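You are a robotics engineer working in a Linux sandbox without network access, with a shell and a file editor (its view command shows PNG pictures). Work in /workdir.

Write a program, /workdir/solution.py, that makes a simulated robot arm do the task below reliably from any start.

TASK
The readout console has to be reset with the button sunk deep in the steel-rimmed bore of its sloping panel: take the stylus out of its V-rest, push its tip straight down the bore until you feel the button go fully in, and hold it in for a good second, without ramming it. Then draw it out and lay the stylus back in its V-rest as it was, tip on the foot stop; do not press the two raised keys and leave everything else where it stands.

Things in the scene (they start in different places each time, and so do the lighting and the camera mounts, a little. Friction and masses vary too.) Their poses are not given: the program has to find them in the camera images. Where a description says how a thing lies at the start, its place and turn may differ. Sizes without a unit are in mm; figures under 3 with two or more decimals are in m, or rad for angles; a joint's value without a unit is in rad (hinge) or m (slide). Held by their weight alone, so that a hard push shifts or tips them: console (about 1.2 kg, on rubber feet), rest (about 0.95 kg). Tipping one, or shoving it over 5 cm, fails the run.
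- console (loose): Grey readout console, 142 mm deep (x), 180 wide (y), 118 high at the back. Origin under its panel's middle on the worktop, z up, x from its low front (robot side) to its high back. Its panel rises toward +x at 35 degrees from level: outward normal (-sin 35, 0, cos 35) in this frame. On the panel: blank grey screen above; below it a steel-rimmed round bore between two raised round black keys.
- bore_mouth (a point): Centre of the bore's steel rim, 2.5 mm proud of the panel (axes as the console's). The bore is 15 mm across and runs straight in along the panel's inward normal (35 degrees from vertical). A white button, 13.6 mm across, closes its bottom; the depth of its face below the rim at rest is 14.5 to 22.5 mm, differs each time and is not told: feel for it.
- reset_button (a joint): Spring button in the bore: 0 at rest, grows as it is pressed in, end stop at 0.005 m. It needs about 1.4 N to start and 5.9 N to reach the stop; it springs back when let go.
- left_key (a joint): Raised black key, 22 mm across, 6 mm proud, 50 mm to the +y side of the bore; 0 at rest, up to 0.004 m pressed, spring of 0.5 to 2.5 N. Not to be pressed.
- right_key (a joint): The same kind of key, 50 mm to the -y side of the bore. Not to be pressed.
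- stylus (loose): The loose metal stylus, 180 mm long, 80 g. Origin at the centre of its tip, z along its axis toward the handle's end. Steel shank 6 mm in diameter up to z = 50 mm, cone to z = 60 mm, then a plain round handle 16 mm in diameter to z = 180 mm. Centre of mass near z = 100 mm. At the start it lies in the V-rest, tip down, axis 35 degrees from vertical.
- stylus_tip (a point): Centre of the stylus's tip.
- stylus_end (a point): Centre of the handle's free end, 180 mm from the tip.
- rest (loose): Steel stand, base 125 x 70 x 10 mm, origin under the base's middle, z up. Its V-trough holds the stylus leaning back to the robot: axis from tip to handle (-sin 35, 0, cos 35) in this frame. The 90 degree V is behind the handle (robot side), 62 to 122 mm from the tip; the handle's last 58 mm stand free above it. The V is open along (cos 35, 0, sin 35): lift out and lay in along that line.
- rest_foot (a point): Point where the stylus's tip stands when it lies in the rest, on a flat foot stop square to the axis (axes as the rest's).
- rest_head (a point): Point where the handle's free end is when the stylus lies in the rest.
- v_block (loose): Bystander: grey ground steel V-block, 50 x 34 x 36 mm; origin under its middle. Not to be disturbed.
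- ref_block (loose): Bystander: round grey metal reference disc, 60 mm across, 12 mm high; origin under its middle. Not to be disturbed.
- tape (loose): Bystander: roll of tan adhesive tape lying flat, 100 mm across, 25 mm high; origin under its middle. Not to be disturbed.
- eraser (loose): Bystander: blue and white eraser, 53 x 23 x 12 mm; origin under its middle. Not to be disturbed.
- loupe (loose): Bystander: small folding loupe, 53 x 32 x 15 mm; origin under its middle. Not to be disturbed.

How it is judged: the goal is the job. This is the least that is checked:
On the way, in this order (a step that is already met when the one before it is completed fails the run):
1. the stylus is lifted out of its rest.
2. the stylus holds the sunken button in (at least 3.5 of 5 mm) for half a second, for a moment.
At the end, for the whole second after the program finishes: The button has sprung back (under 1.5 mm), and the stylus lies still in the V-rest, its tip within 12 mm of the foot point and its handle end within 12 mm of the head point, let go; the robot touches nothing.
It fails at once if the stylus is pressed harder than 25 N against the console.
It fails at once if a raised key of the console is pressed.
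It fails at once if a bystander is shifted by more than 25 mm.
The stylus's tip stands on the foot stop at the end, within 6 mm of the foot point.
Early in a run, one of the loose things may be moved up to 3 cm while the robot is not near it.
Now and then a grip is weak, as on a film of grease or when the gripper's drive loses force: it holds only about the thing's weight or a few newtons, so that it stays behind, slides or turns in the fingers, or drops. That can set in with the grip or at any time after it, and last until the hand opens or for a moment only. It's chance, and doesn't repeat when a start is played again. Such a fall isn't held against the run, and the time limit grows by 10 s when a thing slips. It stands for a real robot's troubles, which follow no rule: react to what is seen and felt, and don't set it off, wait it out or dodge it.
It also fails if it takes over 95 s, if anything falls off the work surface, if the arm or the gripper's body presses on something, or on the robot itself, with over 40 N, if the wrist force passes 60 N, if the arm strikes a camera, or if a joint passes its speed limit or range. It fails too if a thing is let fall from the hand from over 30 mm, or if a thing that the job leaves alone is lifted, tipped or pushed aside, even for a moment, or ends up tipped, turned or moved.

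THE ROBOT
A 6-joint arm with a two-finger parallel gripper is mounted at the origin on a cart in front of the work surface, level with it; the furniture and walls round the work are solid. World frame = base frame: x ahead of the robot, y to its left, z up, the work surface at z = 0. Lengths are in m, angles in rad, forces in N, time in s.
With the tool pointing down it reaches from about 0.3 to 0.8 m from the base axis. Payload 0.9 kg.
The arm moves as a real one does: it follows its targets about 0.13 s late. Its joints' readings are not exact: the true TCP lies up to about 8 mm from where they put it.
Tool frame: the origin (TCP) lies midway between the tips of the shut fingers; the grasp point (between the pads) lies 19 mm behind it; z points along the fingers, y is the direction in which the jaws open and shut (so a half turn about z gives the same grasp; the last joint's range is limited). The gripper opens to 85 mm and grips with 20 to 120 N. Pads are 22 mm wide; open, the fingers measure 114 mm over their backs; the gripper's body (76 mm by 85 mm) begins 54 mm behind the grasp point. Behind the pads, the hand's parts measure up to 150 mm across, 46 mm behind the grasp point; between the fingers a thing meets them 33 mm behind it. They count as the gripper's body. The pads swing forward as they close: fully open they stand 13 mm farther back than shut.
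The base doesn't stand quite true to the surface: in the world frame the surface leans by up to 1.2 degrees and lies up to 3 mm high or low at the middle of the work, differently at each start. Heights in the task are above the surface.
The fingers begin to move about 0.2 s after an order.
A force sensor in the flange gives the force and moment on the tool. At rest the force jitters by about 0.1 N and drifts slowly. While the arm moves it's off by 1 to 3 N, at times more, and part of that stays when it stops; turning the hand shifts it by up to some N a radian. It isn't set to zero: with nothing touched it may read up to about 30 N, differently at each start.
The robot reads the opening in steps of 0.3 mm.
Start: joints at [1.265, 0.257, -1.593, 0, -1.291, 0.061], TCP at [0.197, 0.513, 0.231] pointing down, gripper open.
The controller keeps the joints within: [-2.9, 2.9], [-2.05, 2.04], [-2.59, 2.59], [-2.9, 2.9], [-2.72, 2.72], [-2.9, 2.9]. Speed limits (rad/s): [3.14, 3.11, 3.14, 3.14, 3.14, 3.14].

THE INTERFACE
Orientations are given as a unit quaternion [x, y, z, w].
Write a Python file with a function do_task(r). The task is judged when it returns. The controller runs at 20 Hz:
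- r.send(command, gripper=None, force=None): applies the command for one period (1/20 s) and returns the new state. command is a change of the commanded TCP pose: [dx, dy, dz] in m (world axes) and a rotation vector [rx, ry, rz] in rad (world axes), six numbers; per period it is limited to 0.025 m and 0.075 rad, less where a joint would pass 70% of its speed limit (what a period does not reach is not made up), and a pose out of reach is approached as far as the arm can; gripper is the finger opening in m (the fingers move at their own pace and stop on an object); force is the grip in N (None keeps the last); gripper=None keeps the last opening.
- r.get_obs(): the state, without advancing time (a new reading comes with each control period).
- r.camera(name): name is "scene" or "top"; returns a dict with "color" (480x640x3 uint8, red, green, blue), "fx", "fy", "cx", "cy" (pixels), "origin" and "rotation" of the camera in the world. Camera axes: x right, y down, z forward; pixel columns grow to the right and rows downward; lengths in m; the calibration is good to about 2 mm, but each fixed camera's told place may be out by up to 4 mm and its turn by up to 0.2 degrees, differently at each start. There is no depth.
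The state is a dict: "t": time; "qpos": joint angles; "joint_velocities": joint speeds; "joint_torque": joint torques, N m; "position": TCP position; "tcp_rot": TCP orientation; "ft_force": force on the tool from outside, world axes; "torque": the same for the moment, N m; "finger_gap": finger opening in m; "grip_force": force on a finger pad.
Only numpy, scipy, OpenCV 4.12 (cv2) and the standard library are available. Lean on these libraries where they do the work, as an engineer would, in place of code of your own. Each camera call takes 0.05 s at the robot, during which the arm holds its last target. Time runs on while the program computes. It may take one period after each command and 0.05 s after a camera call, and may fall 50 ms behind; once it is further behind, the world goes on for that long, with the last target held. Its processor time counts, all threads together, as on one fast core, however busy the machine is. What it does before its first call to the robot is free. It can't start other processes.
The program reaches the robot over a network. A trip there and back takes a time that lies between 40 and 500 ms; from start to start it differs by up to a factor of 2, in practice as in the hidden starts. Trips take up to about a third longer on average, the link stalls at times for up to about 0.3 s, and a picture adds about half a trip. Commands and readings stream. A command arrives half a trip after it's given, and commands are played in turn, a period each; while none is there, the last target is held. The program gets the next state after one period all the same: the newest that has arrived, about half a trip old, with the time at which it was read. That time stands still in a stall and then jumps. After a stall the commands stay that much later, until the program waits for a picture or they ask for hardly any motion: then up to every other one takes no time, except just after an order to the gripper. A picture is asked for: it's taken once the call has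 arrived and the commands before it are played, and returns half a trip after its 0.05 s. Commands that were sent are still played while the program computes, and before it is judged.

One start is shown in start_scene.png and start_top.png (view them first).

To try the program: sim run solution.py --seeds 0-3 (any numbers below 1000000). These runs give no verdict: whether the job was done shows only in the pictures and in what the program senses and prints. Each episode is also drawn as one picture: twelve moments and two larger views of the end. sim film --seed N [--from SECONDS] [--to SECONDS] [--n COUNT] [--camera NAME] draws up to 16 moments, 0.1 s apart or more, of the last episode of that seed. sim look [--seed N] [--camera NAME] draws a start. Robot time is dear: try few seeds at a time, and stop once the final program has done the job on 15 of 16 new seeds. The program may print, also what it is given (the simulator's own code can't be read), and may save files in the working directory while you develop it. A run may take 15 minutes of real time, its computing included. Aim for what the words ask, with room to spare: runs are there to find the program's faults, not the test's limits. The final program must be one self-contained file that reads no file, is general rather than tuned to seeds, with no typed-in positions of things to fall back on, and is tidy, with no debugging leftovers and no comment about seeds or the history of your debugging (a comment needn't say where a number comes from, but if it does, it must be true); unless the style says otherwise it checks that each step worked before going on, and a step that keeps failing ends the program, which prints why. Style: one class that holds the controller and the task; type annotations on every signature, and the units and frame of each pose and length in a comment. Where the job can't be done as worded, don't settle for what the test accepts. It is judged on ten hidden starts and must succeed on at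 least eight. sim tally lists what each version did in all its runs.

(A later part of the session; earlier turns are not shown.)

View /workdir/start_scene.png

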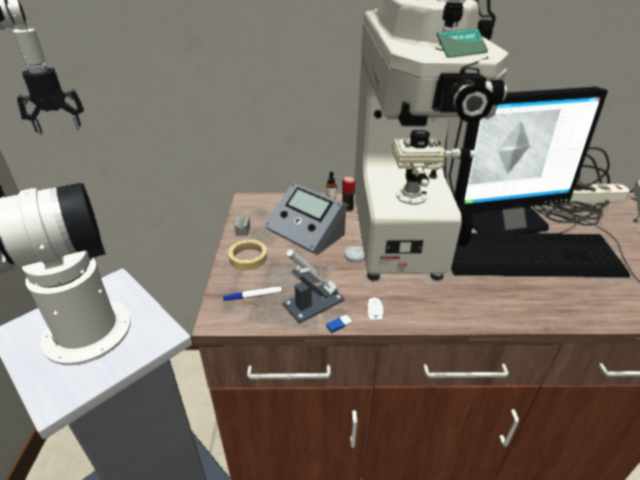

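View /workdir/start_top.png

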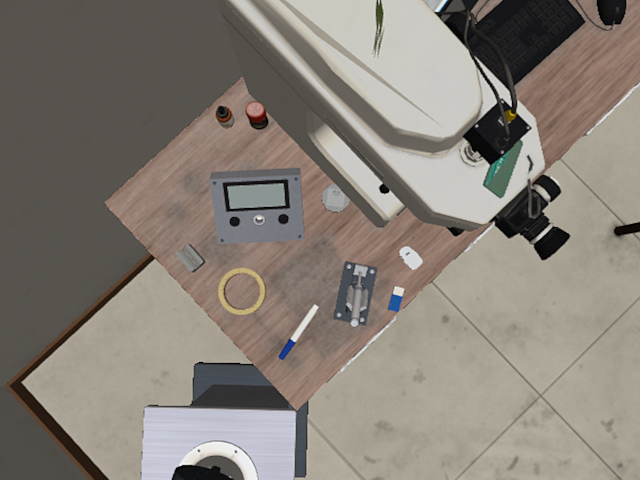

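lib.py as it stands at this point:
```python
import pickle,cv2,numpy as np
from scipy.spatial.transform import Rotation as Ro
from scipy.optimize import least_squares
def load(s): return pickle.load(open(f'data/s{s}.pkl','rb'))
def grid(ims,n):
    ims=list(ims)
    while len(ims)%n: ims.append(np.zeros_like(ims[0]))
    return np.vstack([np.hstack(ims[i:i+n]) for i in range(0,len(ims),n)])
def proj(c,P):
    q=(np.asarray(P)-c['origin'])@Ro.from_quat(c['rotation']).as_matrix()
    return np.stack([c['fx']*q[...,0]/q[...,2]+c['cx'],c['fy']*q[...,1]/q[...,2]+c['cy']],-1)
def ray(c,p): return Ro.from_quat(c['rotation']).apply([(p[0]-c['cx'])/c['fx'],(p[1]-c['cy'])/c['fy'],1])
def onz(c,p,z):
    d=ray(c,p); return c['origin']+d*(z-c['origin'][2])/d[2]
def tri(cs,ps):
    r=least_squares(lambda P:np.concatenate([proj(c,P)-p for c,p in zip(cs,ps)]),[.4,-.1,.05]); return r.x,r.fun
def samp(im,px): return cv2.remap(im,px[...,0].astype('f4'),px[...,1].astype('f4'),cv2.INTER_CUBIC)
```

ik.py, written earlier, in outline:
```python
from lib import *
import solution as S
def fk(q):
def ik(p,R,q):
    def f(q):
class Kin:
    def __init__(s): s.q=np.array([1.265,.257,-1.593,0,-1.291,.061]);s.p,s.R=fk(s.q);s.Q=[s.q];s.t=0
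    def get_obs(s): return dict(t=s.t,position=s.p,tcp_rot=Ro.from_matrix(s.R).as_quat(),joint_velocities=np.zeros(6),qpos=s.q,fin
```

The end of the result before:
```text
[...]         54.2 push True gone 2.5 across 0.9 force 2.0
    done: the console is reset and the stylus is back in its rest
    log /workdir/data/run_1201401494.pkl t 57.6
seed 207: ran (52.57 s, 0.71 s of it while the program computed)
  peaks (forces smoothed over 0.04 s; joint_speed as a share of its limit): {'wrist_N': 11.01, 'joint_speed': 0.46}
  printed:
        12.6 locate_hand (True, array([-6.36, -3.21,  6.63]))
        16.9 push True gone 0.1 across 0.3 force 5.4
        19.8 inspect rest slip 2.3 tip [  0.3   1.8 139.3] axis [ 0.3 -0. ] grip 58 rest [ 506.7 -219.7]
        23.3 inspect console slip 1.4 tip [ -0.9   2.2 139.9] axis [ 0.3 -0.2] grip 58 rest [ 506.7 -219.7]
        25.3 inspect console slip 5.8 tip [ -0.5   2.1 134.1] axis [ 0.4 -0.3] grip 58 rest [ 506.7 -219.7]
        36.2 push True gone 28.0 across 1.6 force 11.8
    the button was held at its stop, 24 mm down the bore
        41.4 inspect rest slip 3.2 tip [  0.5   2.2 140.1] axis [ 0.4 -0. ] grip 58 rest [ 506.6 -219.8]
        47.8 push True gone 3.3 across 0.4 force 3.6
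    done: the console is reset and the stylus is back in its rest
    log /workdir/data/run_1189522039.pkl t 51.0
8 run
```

```bash
cd /workdir; cat > lg.py <<'E'
from lib import *
import sys
np.set_printoptions(precision=2,suppress=True,linewidth=200)
log,_=pickle.load(open(f'data/run_{sys.argv[1]}.pkl','rb'));a,b,st=float(sys.argv[2]),float(sys.argv[3]),int(sys.argv[4]);o0=None
for i,(c,g,o) in enumerate(log):
    if a<=o['t']<=b:
        o0=o0 or o;z=Ro.from_quat(o['tcp_rot']).apply([0,0,1])
        if i%st==0: print('%.2f'%o['t'],g,'gap %.4f grip %.1f  z %.2f F %.2f'%(o['finger_gap'],o['grip_force'],(o['position']-o0['position'])@z*1e3,-(o['ft_force']-o0['ft_force'])@z))
E
python3 lg.py 1009822304 16 20.2 2; echo; python3 lg.py 1201401494 29 43.5 8
```

```text
16.09 None gap 0.0399 grip 0.0  z 0.93 F -0.42
16.19 None gap 0.0399 grip 0.0  z 1.48 F 0.02
16.28 None gap 0.0399 grip 0.0  z 1.47 F -0.45
16.40 None gap 0.0399 grip 0.0  z 1.46 F -0.10
16.50 0.0 gap 0.0399 grip 0.0  z 1.47 F -0.27
16.57 0.0 gap 0.0399 grip 0.0  z 1.47 F -0.24
16.67 0.0 gap 0.0399 grip 0.0  z 1.46 F -0.09
16.73 0.0 gap 0.0399 grip 0.0  z 1.46 F -0.11
16.88 0.0 gap 0.0399 grip 0.0  z 1.46 F -0.25
16.98 None gap 0.0399 grip 0.0  z 1.46 F 0.17
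17.07 None gap 0.0352 grip 0.0  z 1.46 F 0.03
17.12 None gap 0.0280 grip 0.0  z 1.46 F 0.02
17.18 None gap 0.0191 grip 0.4  z 1.47 F 0.34
17.39 None gap 0.0146 grip 58.6  z 1.51 F 0.23
17.45 None gap 0.0149 grip 45.6  z 1.51 F -0.75
17.55 0.04 gap 0.0161 grip 2.4  z 1.51 F -0.78
17.66 0.04 gap 0.0161 grip 1.8  z 1.51 F -0.83
17.79 0.04 gap 0.0161 grip 1.8  z 1.51 F -0.69
17.89 0.04 gap 0.0161 grip 1.8  z 1.51 F -0.86
18.00 0.04 gap 0.0161 grip 1.8  z 1.51 F -0.67
18.10 0.04 gap 0.0161 grip 1.8  z 1.51 F -0.71
18.20 0.04 gap 0.0161 grip 0.5  z 1.51 F -0.53
18.29 0.04 gap 0.0292 grip 0.0  z 1.50 F -0.51
18.38 0.04 gap 0.0399 grip 0.0  z 1.51 F -0.70
18.48 None gap 0.0399 grip 0.0  z 1.51 F -0.68
18.60 None gap 0.0399 grip 0.0  z 1.51 F -0.74
18.69 None gap 0.0399 grip 0.0  z 1.51 F -0.58
18.79 None gap 0.0399 grip 0.0  z 1.50 F -1.00
18.88 None gap 0.0399 grip 0.0  z 1.51 F -0.87
18.98 None gap 0.0399 grip 0.0  z 1.50 F -0.68
19.07 0.0 gap 0.0399 grip 0.0  z 1.50 F -0.87
19.20 0.0 gap 0.0399 grip 0.0  z 1.50 F -0.79
19.28 0.0 gap 0.0399 grip 0.0  z 1.51 F -0.68
19.37 0.0 gap 0.0399 grip 0.0  z 1.50 F -0.72
19.50 0.0 gap 0.0399 grip 0.0  z 1.50 F -0.69
19.59 None gap 0.0399 grip 0.0  z 1.51 F -1.01
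19.65 None gap 0.0399 grip 0.0  z 1.51 F -0.79
19.80 None gap 0.0229 grip 0.0  z 1.51 F -0.88
19.90 None gap 0.0146 grip 58.1  z 1.47 F 2.07
19.92 None gap 0.0146 grip 58.1  z 1.48 F 2.43
20.02 None gap 0.0146 grip 58.1  z 1.48 F 2.02
20.19 None gap 0.0146 grip 58.1  z 1.48 F 2.28

29.26 None gap 0.0146 grip 58.3  z -0.21 F -0.20
29.68 None gap 0.0146 grip 58.3  z -0.31 F 0.01
30.07 None gap 0.0146 grip 58.3  z 0.67 F -0.29
30.43 None gap 0.0146 grip 58.3  z 0.98 F 0.03
30.77 None gap 0.0146 grip 58.3  z 1.65 F 0.07
31.19 None gap 0.0146 grip 58.3  z 2.46 F 0.38
31.66 None gap 0.0146 grip 58.3  z 3.02 F 0.32
32.06 None gap 0.0146 grip 58.3  z 3.58 F 0.62
32.48 None gap 0.0146 grip 58.3  z 4.43 F 0.12
32.87 None gap 0.0146 grip 58.3  z 4.95 F 0.24
33.23 None gap 0.0146 grip 58.3  z 5.44 F -0.06
33.63 None gap 0.0146 grip 58.3  z 6.30 F -0.94
34.04 None gap 0.0146 grip 58.3  z 7.27 F -0.57
34.47 None gap 0.0146 grip 58.3  z 10.31 F -0.29
34.88 None gap 0.0146 grip 58.3  z 12.94 F -0.23
35.19 None gap 0.0146 grip 58.3  z 14.63 F 0.12
35.67 None gap 0.0146 grip 58.3  z 17.87 F 0.44
36.06 None gap 0.0146 grip 58.3  z 20.19 F -0.02
36.46 None gap 0.0146 grip 58.3  z 22.02 F 0.33
36.85 None gap 0.0146 grip 58.3  z 25.40 F 0.07
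37.25 None gap 0.0146 grip 58.4  z 27.47 F 2.81
37.61 None gap 0.0146 grip 58.6  z 29.34 F 4.40
38.06 None gap 0.0146 grip 58.8  z 30.02 F 5.35
38.48 None gap 0.0146 grip 58.8  z 30.20 F 5.36
38.85 None gap 0.0146 grip 58.8  z 30.34 F 5.32
39.24 None gap 0.0146 grip 58.8  z 30.51 F 5.55
39.62 None gap 0.0146 grip 58.8  z 30.68 F 5.78
40.02 None gap 0.0146 grip 58.8  z 30.84 F 5.81
40.48 None gap 0.0146 grip 58.8  z 31.01 F 6.18
40.86 None gap 0.0146 grip 58.9  z 31.17 F 6.38
41.19 None gap 0.0146 grip 58.9  z 31.31 F 6.39
41.62 None gap 0.0146 grip 58.9  z 31.50 F 6.68
42.02 None gap 0.0146 grip 58.9  z 31.59 F 8.44
42.46 None gap 0.0146 grip 59.3  z 31.69 F 10.31
42.81 None gap 0.0146 grip 59.3  z 31.70 F 10.40
43.26 None gap 0.0146 grip 59.3  z 31.69 F 10.28
```

```bash
cd /workdir; sed -n '88,500p' solution.py; awk 'length>120{print FILENAME": "FNR}' solution.py
```

```bash
cd /workdir; cat > ik2.py <<'E'
from ik import *
np.set_printoptions(precision=2,suppress=True,linewidth=200)
rng=np.random.default_rng(0);lo=[];hi=[];sp=[]
for i in range(40):
    con=(rng.uniform(.49,.63),rng.uniform(-.09,.08),rng.uniform(-.52,.52));az=np.radians(rng.uniform(-39,-19));rr=rng.uniform(.48,.57)
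    res=(rr*np.cos(az),rr*np.sin(az),az+rng.uniform(-.45,.55))
    k=Kin();c=S.ConsoleReset(k);c.layout[3:9]=con+res
    sv=lambda roll:c.pose(Ro.from_euler("ZYZ",[*S.SURVEY_TURN,roll]).as_matrix(),S.SURVEY_PLACE)
    try:
        c.travel(sv(np.pi));c.upper=min((S.Y,-S.Y),key=c.wrist_turn);s2=sv(np.radians(180-50*c.upper[1]))
        for t in (c.holding('rest',S.ABOVE_HANDLE),s2,c.holding('rest',S.ABOVE_HANDLE),c.holding('rest',S.FOOT)): c.travel(t)
        c.carrying=True
        for t in (c.holding('rest',S.LOOKOUT),c.holding('console',S.MOUTH+.04*S.NORMAL),c.holding('console',S.MOUTH-.03*S.NORMAL),c.holding('console',S.MOUTH+.045*S.NORMAL),c.holding('rest',S.LOOKOUT)): c.travel(t)
    except RuntimeError as e: print(e,np.round(con+res,2),k.q)
    Q=np.array(k.Q);lo.append(Q.min(0));hi.append(Q.max(0));sp.append(abs(np.diff(Q,axis=0)).max(0)*20)
print(np.min(lo,0),np.max(hi,0),np.max(sp,0))
E
time python3 ik2.py
```

```text
        self.background: list[View] = []  # the last survey
        self.as_it_was: list[tuple[View, Array]] = []  # a survey of the untouched stylus, with its axis's pixels
        self.tip = GRIP_AT * Z  # m, tool frame: the held stylus's tip
        self.axis = -Z  # tool frame: the held stylus's axis, tip to handle
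        self.upper = Y  # tool frame: the direction that is kept along SLOPE
        self.touched = False  # the hand has been at the stylus
        self.carrying = False
        self.pressed = False

    # ---------------------------------------------------------------- geometry

    @staticmethod
    def pose(rotation: Array, origin: Array) -> Array:
        """Pose from a 3 x 3 rotation and an origin (m)."""
        result = np.eye(4)
        result[:3, :3], result[:3, 3] = rotation, origin
        return result

    @staticmethod
    def carry(pose: Array, points: Array) -> Array:
        """Points (m) of a pose's own frame, in its parent frame."""
        return points @ pose[:3, :3].T + pose[:3, 3]

    @staticmethod
    def unit(vectors: Array) -> Array:
        return vectors / np.linalg.norm(vectors, axis=-1, keepdims=True)

    def frame(self, thing: str, layout: Array | None = None) -> Array:
        """World pose of the console or the rest, standing on the leaning surface."""
        layout = self.layout if layout is None else layout
        x, y, yaw = layout[PLACE[thing]]
        lean = cv2.Rodrigues(np.array([layout[1], layout[2], 0]))[0]
        origin = SURFACE_PIVOT + lean @ (np.array([x, y, 0]) - SURFACE_PIVOT) + layout[0] * Z
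        return self.pose(lean @ cv2.Rodrigues(yaw * Z)[0], origin)

    # ---------------------------------------------------------------- cameras

    def look(self) -> list[View]:
        """A picture from each camera, taken once the commands sent so far are played."""
        views = []
        self.wait(0.25)
        for index, name in enumerate(BLUR):
            view = dict(self.robot.camera(name), name=name)
            view["color"] = view["color"].astype(np.float32)
            if name == "top":  # takes out the halo that this camera's sharpening draws round edges
                view["color"] = cv2.GaussianBlur(view["color"], (0, 0), 0.75)
            if self.background:  # undo any change of exposure
                ratio = (self.background[index]["color"][::6, ::6] + 1) / (view["color"][::6, ::6] + 1)
                view["color"] *= np.median(ratio, axis=(0, 1))
            view["grey"] = cv2.cvtColor(view["color"], cv2.COLOR_RGB2GRAY)
            view["axes"] = Rotation.from_quat(view["rotation"]).as_matrix()
            views.append(view)
        self.state = self.robot.get_obs()
        self.settle()
        return views

    def project(self, view: View, points: Array, layout: Array | None = None) -> Array:
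        """Pixels (column, row) of world points (m)."""
        layout = self.layout if layout is None else layout
        origin, axes = view["origin"], view["axes"]
        if view["name"] == "scene":
            origin, axes = origin + layout[9:12], cv2.Rodrigues(layout[12:15])[0] @ axes
        local = (points - origin) @ axes
        return local[..., :2] / local[..., 2:] * [view["fx"], view["fy"]] + [view["cx"], view["cy"]]

    @staticmethod
    def sample(image: Array, pixels: Array) -> Array:
        """Image values at a two-dimensional array of (column, row) positions."""
        return cv2.remap(image, pixels.astype(np.float32), None, cv2.INTER_LINEAR)

    # ---------------------------------------------------------------- console and rest

    @staticmethod
    def make_templates() -> dict[str, tuple[Array, float]]:
        """Each thing from above at 3 mm a pixel (dark -1, light 1), and its height (m)."""
        x, y = np.meshgrid(*[np.arange(-108, 108) + 0.5] * 2)  # mm, the thing's frame
        up, y = x / np.cos(LEAN), abs(y)
        bezel = (abs(up - 56.3) < 33) & (y < 65) & ~((abs(up - 55.8) < 26) & (y < 57))
        console = np.where(bezel | (np.hypot(up, y - 50) < 11.5), -1.0, 0.5) * ((abs(up - 35) < 62) & (y < 76))
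        screws, foot = np.hypot(abs(x) - 52, y - 25) < 4.5, (abs(x - 50) < 10) & (y < 12)
        base, around = (abs(x) < 62.5) & (y < 35), (abs(x) < 69) & (y < 41)
        stand = (abs(x + 10) < 50) & (y < 18)
        rest = np.select([screws, foot, stand, base, around], [3.0, 1.0, 0.0, -1.0, 0.5])[24:-24, 24:-24]
        shrink = dict(dsize=None, fx=1 / 3, fy=1 / 3, interpolation=cv2.INTER_AREA)
        return {"console": (cv2.resize(console.astype(np.float32), **shrink), 0.075),
                "rest": (cv2.resize(rest.astype(np.float32), **shrink), 0.010)}

    def detect(self, top: View, thing: str) -> Array:
        """Rough x, y (m) and yaw (rad) of a thing in the world, by template search within reach."""
        template, height = self.templates[thing]
        xs, ys = np.arange(0.20, 0.80, 0.003), np.arange(-0.52, 0.28, 0.003)  # m, world
        plane = np.stack(np.broadcast_arrays(xs[None], ys[:, None], height), axis=-1)
        plan = self.sample(top["grey"], self.project(top, plane))
        if thing == "console":  # only what is much darker than the panel round it
            around = cv2.morphologyEx(plan, cv2.MORPH_CLOSE, np.ones((11, 11)))
            plan = np.clip((plan + 1) / (around + 1), 0.4, 0.9)
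        middle = (len(template) - 1) / 2
        found = []
        for degrees in range(-60, 61, 4):
            turned = cv2.warpAffine(template, cv2.getRotationMatrix2D((middle, middle), -degrees, 1), template.shape)
            _, score, _, corner = cv2.minMaxLoc(cv2.matchTemplate(plan, turned, cv2.TM_CCOEFF_NORMED))
            found.append((score, *(np.add(corner, middle) * 0.003 + [xs[0], ys[0]]), np.radians(degrees)))
        return np.array(max(found)[1:])

    def outline(self, thing: str, eye: Array) -> tuple[Array, Array]:
        """Points (m) and tangents of a thing's sharp edges, dark side to the left.

        They and the camera position `eye` (m) are in the thing's frame.
        """
        def rectangle(middle: Array, half_a: Array, half_b: Array) -> Array:
            corners = middle + np.array([-half_a - half_b, half_a - half_b, half_a + half_b, half_b - half_a])
            return np.array([(a + s * (b - a), self.unit(b - a))
                             for a, b in zip(corners, np.roll(corners, -1, axis=0))
                             for s in np.linspace(0.07, 0.93, round(np.linalg.norm(b - a) / 0.006))])

        def circle(middle: Array, radius: float, a: Array, b: Array, count: int) -> Array:
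            return np.array([(middle + radius * (np.cos(s) * a + np.sin(s) * b), np.cos(s) * b - np.sin(s) * a)
                             for s in np.arange(count) * 2 * np.pi / count])

        if thing == "console":
            parts = [rectangle(MOUTH + 0.0563 * SLOPE - 0.0005 * NORMAL, 0.0327 * SLOPE, 0.0647 * Y),
                     rectangle(MOUTH + 0.0558 * SLOPE - 0.0005 * NORMAL, 0.0565 * Y, 0.0257 * SLOPE)]
            parts += [circle(MOUTH + y * Y + 0.0005 * NORMAL, 0.0115, SLOPE, Y, 20) for y in (-0.05, 0.05)]
        else:
            base = rectangle(0.010 * Z, 0.0625 * X, 0.035 * Y)
            facing = np.sum(np.cross(base[:, 1], Z) * (eye - base[:, 0]), axis=1) > 0
            base[facing, 0, 2] = 0.001  # a side that faces the camera ends at its lower edge
            parts = [base] + [circle(np.array([x, y, 0.0122]), 0.0045, Y, X, 8)
                              for x in (-0.052, 0.052) for y in (-0.025, 0.025)]
        edges = np.concatenate(parts)
        return edges[:, 0], edges[:, 1]

    def find_edges(self, view: View, points: Array, tangents: Array, reach: float) -> tuple[Array, Array, Array]:
        """Pixel and normal of the edge within `reach` pixels of each world point (m), and if there is one."""
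        pixels = self.project(view, points)
        normals = self.unit(self.project(view, points + 0.001 * tangents) - pixels)[:, ::-1] * [-1, 1]
        steps = np.arange(-reach - 0.5, reach + 0.6, 0.25)
        profile = self.sample(view["grey"], pixels[:, None] + steps[:, None] * normals[:, None])
        rise, steps = profile[:, 4:] - profile[:, :-4], steps[2:-2]
        peak, strength = rise.argmax(axis=1), rise.max(axis=1)
        weight = np.maximum(rise - 0.6 * strength[:, None], 1e-9) * (abs(steps - steps[peak, None]) <= 1)
        shift = weight @ steps / weight.sum(axis=1)
        return pixels + shift[:, None] * normals, normals, (peak > 0) & (peak < len(steps) - 1) & (strength > 4)

    def fit_layout(self, views: list[View], things: tuple[str, ...], free: slice) -> float:
        """Fit part of the layout vector to the things' edges; the share of edges that agree, at worst."""
        models = []
        for view in views:
            for thing in things:
                eye = self.carry(np.linalg.inv(self.frame(thing)), view["origin"])
                models.append((view, thing, *self.outline(thing, eye)))

        def misses(layout: Array) -> list[Array]:
            frames = {thing: self.frame(thing, layout) for thing in things}
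            return [np.sum((self.project(view, self.carry(frames[thing], points), layout) - pixels) * normals, 1)[seen]
                    for (view, thing, points, _), (pixels, normals, seen) in zip(models, edges)]

        def residual(change: Array) -> Array:
            layout = self.layout.copy()
            layout[free] += change
            return np.concatenate(misses(layout) + [0.5 * layout / LAYOUT_SPREAD])

        for reach in (5, 4, 2.5, 2):
            edges = [self.find_edges(view, self.carry(self.frame(thing), points),
                                     tangents @ self.frame(thing)[:3, :3].T, reach)
                     for view, thing, points, tangents in models]
            self.layout[free] += least_squares(residual, 0 * self.layout[free], loss="soft_l1", f_scale=reach / 6,
                                               x_scale=np.minimum(LAYOUT_SPREAD[free], 0.02), ftol=2e-3).x
        return min(np.sum(abs(miss) < 0.8) / len(model[2]) for miss, model in zip(misses(self.layout), models))

    def moved(self, top: View) -> bool:
        """Whether the console or the rest has left the place where the last survey saw it."""
        tool = self.project(top, self.carry(self.hand(), np.outer(np.arange(-0.3, 0.15, 0.01), Z)))
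        for thing in PLACE:
            frame = self.frame(thing)
            points, tangents = self.outline(thing, self.carry(np.linalg.inv(frame), top["origin"]))
            (now, _, seen_now), (then, _, seen_then) = (
                self.find_edges(view, self.carry(frame, points), tangents @ frame[:3, :3].T, 3)
                for view in (top, self.background[0]))
            clear = seen_then & (cdist(then, tool).min(axis=1) > 14)
            if np.sum(clear & seen_now & (np.linalg.norm(now - then, axis=1) < 1.5)) < 0.7 * np.sum(clear):
                return True
        return False

    # ---------------------------------------------------------------- hand and stylus

    @staticmethod
    def hand_solids(gap: float) -> list[Array]:
        """Corner points (m, tool frame) of the convex solids that make up the hand at a jaw gap (m)."""
        ring = np.stack([np.cos(np.arange(12) * np.pi / 6), np.sin(np.arange(12) * np.pi / 6)], axis=1)
        swing = np.arcsin((gap / 2 - 0.0057) / 0.0575)
        crank = swing - 0.819
        # The finger's joints as (y, z).
        root = np.array([0.0132, -0.1017])
        knuckle = root + 0.0575 * np.array([np.sin(swing), np.cos(swing)])
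        heel = knuckle + [0.018, -0.0065]
        drive = np.array([0.0306, -0.1077])
        elbow = drive + 0.0317 * np.array([np.cos(crank + 0.238), -np.sin(crank + 0.238)])
        pad = knuckle + np.array([[-0.0075, 0.005], [-0.0075, 0.0445], [0.001, 0.0445], [0.006, 0.005]])
        links = [(root, 0.3 * root + 0.7 * knuckle, 0.0185), (root, knuckle, 0.0135), (knuckle, heel, 0.0135),
                 (heel, elbow, 0.008), (elbow, drive, 0.008)]
        profiles = [(pad, 0.011)] + [(np.vstack([a + 0.006 * ring, b + 0.006 * ring]), half) for a, b, half in links]
        solids = [np.array([[x, side * y, z] for x in (-half, half) for y, z in profile])
                  for profile, half in profiles for side in (-1, 1)]
        body = [[0.0375 * x, 0.0375 * y, z] for x, y in ring for z in (-0.165, -0.130)]
        palm = [[a * x, b * y, z] for x, y, z in ((0.030, 0.022, -0.130), (0.015, 0.040, -0.108), (0.015, 0.016, -0.075))
                for a in (-1, 1) for b in (-1, 1)]
        return solids + [np.array(body), np.array(palm)]

    def hand_cover(self, view: View, corner: Array, size: int) -> Array:
        """Share of each pixel that the hand covers, in a square of `size` pixels from `corner` on."""
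        fine = np.zeros((4 * size, 4 * size), np.uint8)
        for solid in self.hand_solids(self.state["finger_gap"]):
            pixels = (self.project(view, self.carry(self.hand(), solid)) - corner + 0.5) * 4 - 0.5
            cv2.fillConvexPoly(fine, cv2.convexHull(np.round(pixels * 16).astype(np.int32)), 255, shift=4)
        cover = cv2.resize(fine, (size, size), interpolation=cv2.INTER_AREA).astype(np.float32) / 255
        return cv2.GaussianBlur(cover, (0, 0), BLUR[view["name"]])

    def locate_hand(self, views: list[View]) -> bool:
        """Set the hand offset from the dark hand's outline; whether the outline matched in both pictures."""
        size, margin = 64, 10  # pixels
        middle = self.carry(self.hand(), -0.045 * Z)
        seen = []
        for view, empty in zip(views, self.background):
            pixel = self.project(view, middle)
            corner = np.round(pixel).astype(int) - size // 2
            window = np.s_[corner[1] - margin:corner[1] + size + margin, corner[0] - margin:corner[0] + size + margin]
            picture, behind = view["grey"][window], empty["grey"][window]
            cover = self.hand_cover(view, corner - margin, size + 2 * margin)
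            dark = np.median(picture[cover > 0.9])
            shade = np.clip((behind - picture) / np.maximum(behind - dark, 15), 0, 1)
            changed = np.linalg.norm(view["color"][window] - empty["color"][window], axis=2) > 15
            rim = cv2.getStructuringElement(cv2.MORPH_ELLIPSE, (round(2 * BLUR[view["name"]]) * 2 + 1,) * 2)
            shade = np.maximum(shade, cv2.erode(changed.astype(np.float32), rim))  # takes in the shiny parts
            inner = np.s_[margin:-margin, margin:-margin]
            weight = np.clip((behind[inner] - dark - 10) / 30, 0, 1)  # black on black tells nothing
            misfit = cv2.matchTemplate(cover, shade[inner], cv2.TM_SQDIFF, mask=weight) / np.sum(weight ** 2)
            least, _, best, _ = cv2.minMaxLoc(cv2.resize(misfit, None, fx=9, fy=9, interpolation=cv2.INTER_LANCZOS4))
            if least > 0.07:
                return False
            seen.append(pixel + margin - (np.array(best) - 4) / 9)
        fit = least_squares(lambda point: np.concatenate([self.project(view, point) - pixel
                                                          for view, pixel in zip(views, seen)]), middle)
        self.offset = self.offset + fit.x - middle
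        return True

    def search_stylus(self, views: list[View]) -> tuple[Array, Array]:
        """Rough world tip (m) and axis of the held stylus, however it has slid or turned between the pads."""
        turn, slide = (grid.ravel() for grid in np.meshgrid(np.radians(np.arange(-44, 45)), np.arange(-0.03, 0.05, 0.003)))
        axes = np.stack([np.sin(turn), 0 * turn, -np.cos(turn)], axis=1)
        tips = self.carry(self.hand(), -PAD_MIDDLE * Z - (GRIP_AT + PAD_MIDDLE + slide[:, None]) * axes)
        axes = axes @ self.hand()[:3, :3].T
        along = np.arange(-0.0185, 0.09, 0.003)  # m from the tip
        radius = np.select([along < 0, along < SHOULDER], [0, SHANK_RADIUS], HANDLE_RADIUS)
        score = np.zeros(len(tips))
        for view, empty in zip(views, self.background):
            changed = np.clip(np.linalg.norm(view["color"] - empty["color"], axis=2) / 12 - 0.3, 0, 1)
            points = tips[:, None] + along[:, None] * axes[:, None]
            flank = (radius + 0.008)[:, None] * self.unit(np.cross(axes, tips - view["origin"]))[:, None]
            on, left, right = (self.sample(changed, self.project(view, points + side * flank)) for side in (0, -1, 1))
            score += on @ np.sign(along) - 0.5 * (left + right) @ (along > 0)
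        return tips[score.argmax()], axes[score.argmax()]

    def stylus_strips(self, view: View, pixels: Array, tip: Array, axis: Array, blur: float) -> tuple[Array, Array]:
        """Share of each pixel covered by each of three lengthwise strips of the stylus, and its place (m) on the axis.

        The tip (m) and the axis are in the world; `blur` is in pixels.
        """
        sight = self.unit(tip - view["origin"])
        slant = np.linalg.norm(np.cross(sight, axis))
        bulge = abs(sight @ axis) / slant  # the handle's round shoulder hides the cone, seen from behind
        # m from the tip: where the outline starts, where the cone's starts and ends, and a point of the handle
        marks = np.array([0.0015, 0.050 - 0.001 * bulge, 0.060 - 0.0023 * bulge, LENGTH])
        points = tip + marks[:, None] * axis
        line = self.project(view, points)
        direction = self.unit(line[-1] - line[0])
        along, across = np.array([direction, [-direction[1], direction[0]]]) @ (pixels - line[0]).T
        stations = (line - line[0]) @ direction
        scale = view["fx"] / ((points - view["origin"]) @ view["axes"][:, 2])
        width = np.interp(along, stations, scale * [SHANK_RADIUS, SHANK_RADIUS, HANDLE_RADIUS, HANDLE_RADIUS])
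        strips = np.diff(ndtr((width[:, None] * [-1, -0.4, 0.4, 1] - across[:, None]) / blur), axis=1)
        return strips * ndtr(along / blur)[:, None], np.interp(along, stations, marks)

    def fit_stylus(self, views: list[View], tip: Array, axis: Array) -> tuple[Array, Array, float]:
        """Refine a world tip (m) and axis by painting the stylus over the empty scene; and the share explained."""
        jaws = self.hand()[:3, 1]
        patches = []
        for view, empty in zip(views, self.background):
            ends = self.project(view, np.array([tip - 0.015 * axis, tip + 0.105 * axis]))
            band = np.zeros(view["grey"].shape, np.uint8)
            cv2.line(band, *np.round(ends).astype(int).tolist(), 1, 17)
            rows, columns = np.nonzero(band)
            corner = np.array([columns.min(), rows.min()])
            cover = cv2.dilate(self.hand_cover(view, corner, 1 + max(np.ptp(rows), np.ptp(columns))), np.ones((3, 3)))
            free = cover[rows - corner[1], columns - corner[0]] < 0.05
            rows, columns = rows[free], columns[free]
            pixels = np.column_stack([columns, rows])
            # Bands of free colour: the shank, short ones over the cone and its dark ring, the handle.
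            place, knots = self.stylus_strips(view, pixels, tip, axis, 1.0)[1], np.arange(0.036, 0.085, 0.006)
            bands = np.column_stack([np.interp(place, knots, one) for one in np.eye(len(knots))])
            patches.append((view, pixels, view["color"][rows, columns] @ TONES, empty["color"][rows, columns] @ TONES, bands))
        tilts, to_tool = np.array([np.cross(axis, jaws), jaws]), np.linalg.inv(self.hand())

        def misfit(change: Array, softer: float) -> list[Array]:
            result = []
            for view, pixels, picture, behind, bands in patches:
                strips, _ = self.stylus_strips(view, pixels, tip + change[:3], self.unit(axis + change[3:] @ tilts),
                                               np.hypot(BLUR[view["name"]], softer))
                cover = strips.sum(axis=1, keepdims=True)
                parts = np.hstack([cover * bands, strips[:, ::2]])  # each side strip has one shading throughout
                front = picture - (1 - cover) * behind
                colours = np.linalg.solve(parts.T @ parts + 1e-3 * np.eye(parts.shape[1]), parts.T @ front)
                result.append((front - parts @ colours).ravel())
            return result

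        def residual(change: Array, softer: float) -> Array:
            near, way = self.carry(to_tool, tip + change[:3]), to_tool[:3, :3] @ (axis + change[3:] @ tilts)
            between_pads = (near - way * (near[2] + PAD_MIDDLE) / way[2])[:2]
            return np.concatenate(misfit(change, softer) + [np.tile(np.r_[1000 * between_pads, 250 * way[1]], 24)])

        change = np.zeros(5)
        for softer in (0.8, 0.0):
            change = least_squares(residual, change, args=(softer,), loss="soft_l1", f_scale=4,
                                   x_scale=[0.005] * 3 + [0.05] * 2, ftol=1e-3, max_nfev=20).x
        explained = min(1 - np.sum(left ** 2) / np.sum((picture - behind) ** 2)
                        for left, (_, _, picture, behind, _) in zip(misfit(change, 0), patches))
        return tip + change[:3], self.unit(axis + change[3:] @ tilts), explained

    def seat_pixels(self, view: View) -> Array:
        """Pixels of the tip, the cone and the upper handle of a stylus that lies in the rest."""
        return self.project(view, self.carry(self.frame("rest"), FOOT + np.outer([0, 0.06, 0.145], NORMAL)))

    def seated(self, views: list[View]) -> bool:
        """Whether both cameras see the stylus lying in the rest as it was, to about 4 mm."""
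        reach = 5  # pixels
        for view, (before, line) in zip(views, self.as_it_was):
            tip, cone, handle = np.round(line).astype(int).tolist()
            mask = cv2.line(cv2.line(np.zeros(view["grey"].shape, np.uint8), tip, cone, 1, 2), cone, handle, 1, 5)
            x, y, w, h = cv2.boundingRect(mask)
            misfit = cv2.matchTemplate(view["color"][y - reach:y + h + reach, x - reach:x + w + reach],
                                       before["color"][y:y + h, x:x + w], cv2.TM_SQDIFF, mask=mask[y:y + h, x:x + w])
            least, _, best, _ = cv2.minMaxLoc(misfit / (3 * mask.sum()))
            with_rest = np.mean(self.seat_pixels(view) - line, axis=0)
            if least > 16 ** 2 or np.linalg.norm(np.subtract(best, reach) - with_rest) > 1.8:
                return False
        return True

    # ---------------------------------------------------------------- motion

    def reading(self) -> Array:
        """Tool pose in the robot frame, as last read."""
        return self.pose(Rotation.from_quat(self.state["tcp_rot"]).as_matrix(), self.state["position"])

    def hand(self) -> Array:
        """Tool pose in the world, as last read."""
        return self.pose(np.eye(3), self.offset) @ self.reading()

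    def step(self, target: Array, gap: float | None = None) -> None:
        """Command a tool pose (robot frame) and a jaw gap (m) for one period."""
        turn = Rotation.from_matrix(target[:3, :3] @ self.command[:3, :3].T).as_rotvec()
        self.state = self.robot.send(np.r_[target[:3, 3] - self.command[:3, 3], turn], gripper=gap, force=GRIP_FORCE)
        self.command = target
        self.trail.append(target[:3, 3])
        if np.linalg.norm(np.array(self.trail) - self.state["position"], axis=1).min() > 0.02:
            self.stop("the arm has left its commanded path")
        if self.carrying and self.state["finger_gap"] < HANDLE_RADIUS:
            self.carrying = False
            self.stop("the stylus has dropped out of the hand")

    def stop(self, why: str) -> NoReturn:
        """Let the arm come to rest, take up its pose as the commanded one and report the setback."""
        for _ in range(24):
            self.state = self.robot.send(np.zeros(6))
        self.command, self.joints = self.reading(), self.state["qpos"]
        self.trail.append(self.command[:3, 3])
        raise RuntimeError(why)

    def wait(self, seconds: float, gap: float | None = None) -> None:
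        for _ in range(round(seconds / PERIOD)):
            self.step(self.command, gap)

    def solve_joints(self, target: Array, joints: Array) -> Array:
        """Joint angles (rad) for a tool pose (robot frame), by Newton steps from nearby ones."""
        for _ in range(3):
            rotation, point, pivots, axes = np.eye(3), np.zeros(3), [], []
            for place, axis, angle in zip(JOINT_PLACES, JOINT_AXES, joints):
                point = point + rotation @ place
                pivots.append(point)
                axes.append(rotation @ axis)
                rotation = rotation @ cv2.Rodrigues(angle * axis)[0]
            point = point + rotation @ TCP_PLACE
            turn = cv2.Rodrigues(target[:3, :3] @ (rotation * [-1, -1, 1]).T)[0].ravel()
            jacobian = np.hstack([np.cross(axes, point - np.array(pivots)), axes]).T
            joints = joints + np.linalg.lstsq(jacobian, np.r_[target[:3, 3] - point, turn], rcond=1e-3)[0]
        return joints

    def between(self, start: Array, end: Array, shares: Array) -> list[Array]:
        """Poses at the given shares of the straight way between two poses of one frame."""
        turn = Rotation.from_matrix(end[:3, :3] @ start[:3, :3].T).as_rotvec()
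        return [self.pose(cv2.Rodrigues(share * turn)[0] @ start[:3, :3], start[:3, 3] + share * (end - start)[:3, 3])
                for share in shares]

    def joint_path(self, start: Array, end: Array, joints: Array) -> Array:
        """Joint angles (rad) at even steps of the straight way between two tool poses (robot frame)."""
        path = []
        for pose in self.between(start, end, np.linspace(0, 1, 9)):
            joints = self.solve_joints(pose, joints)
            path.append(joints)
        return np.array(path)

    def move(self, target: Array, speed: float) -> None:
        """Go straight to a world tool pose at a mean speed (m/s) or less, starting and stopping softly."""
        start, end = self.command, self.pose(np.eye(3), -self.offset) @ target
solution.py: 293
solution.py: 336
solution.py: 388
```

```text
[-0.93 -0.68 -2.49 -0.9  -1.29 -2.81] [ 1.26  0.26 -1.59  0.74 -0.28  2.86] [1.69 0.82 0.66 1.06 0.95 1.73]

real	2m46.988s
user	2m47.190s
sys	0m0.216s
```

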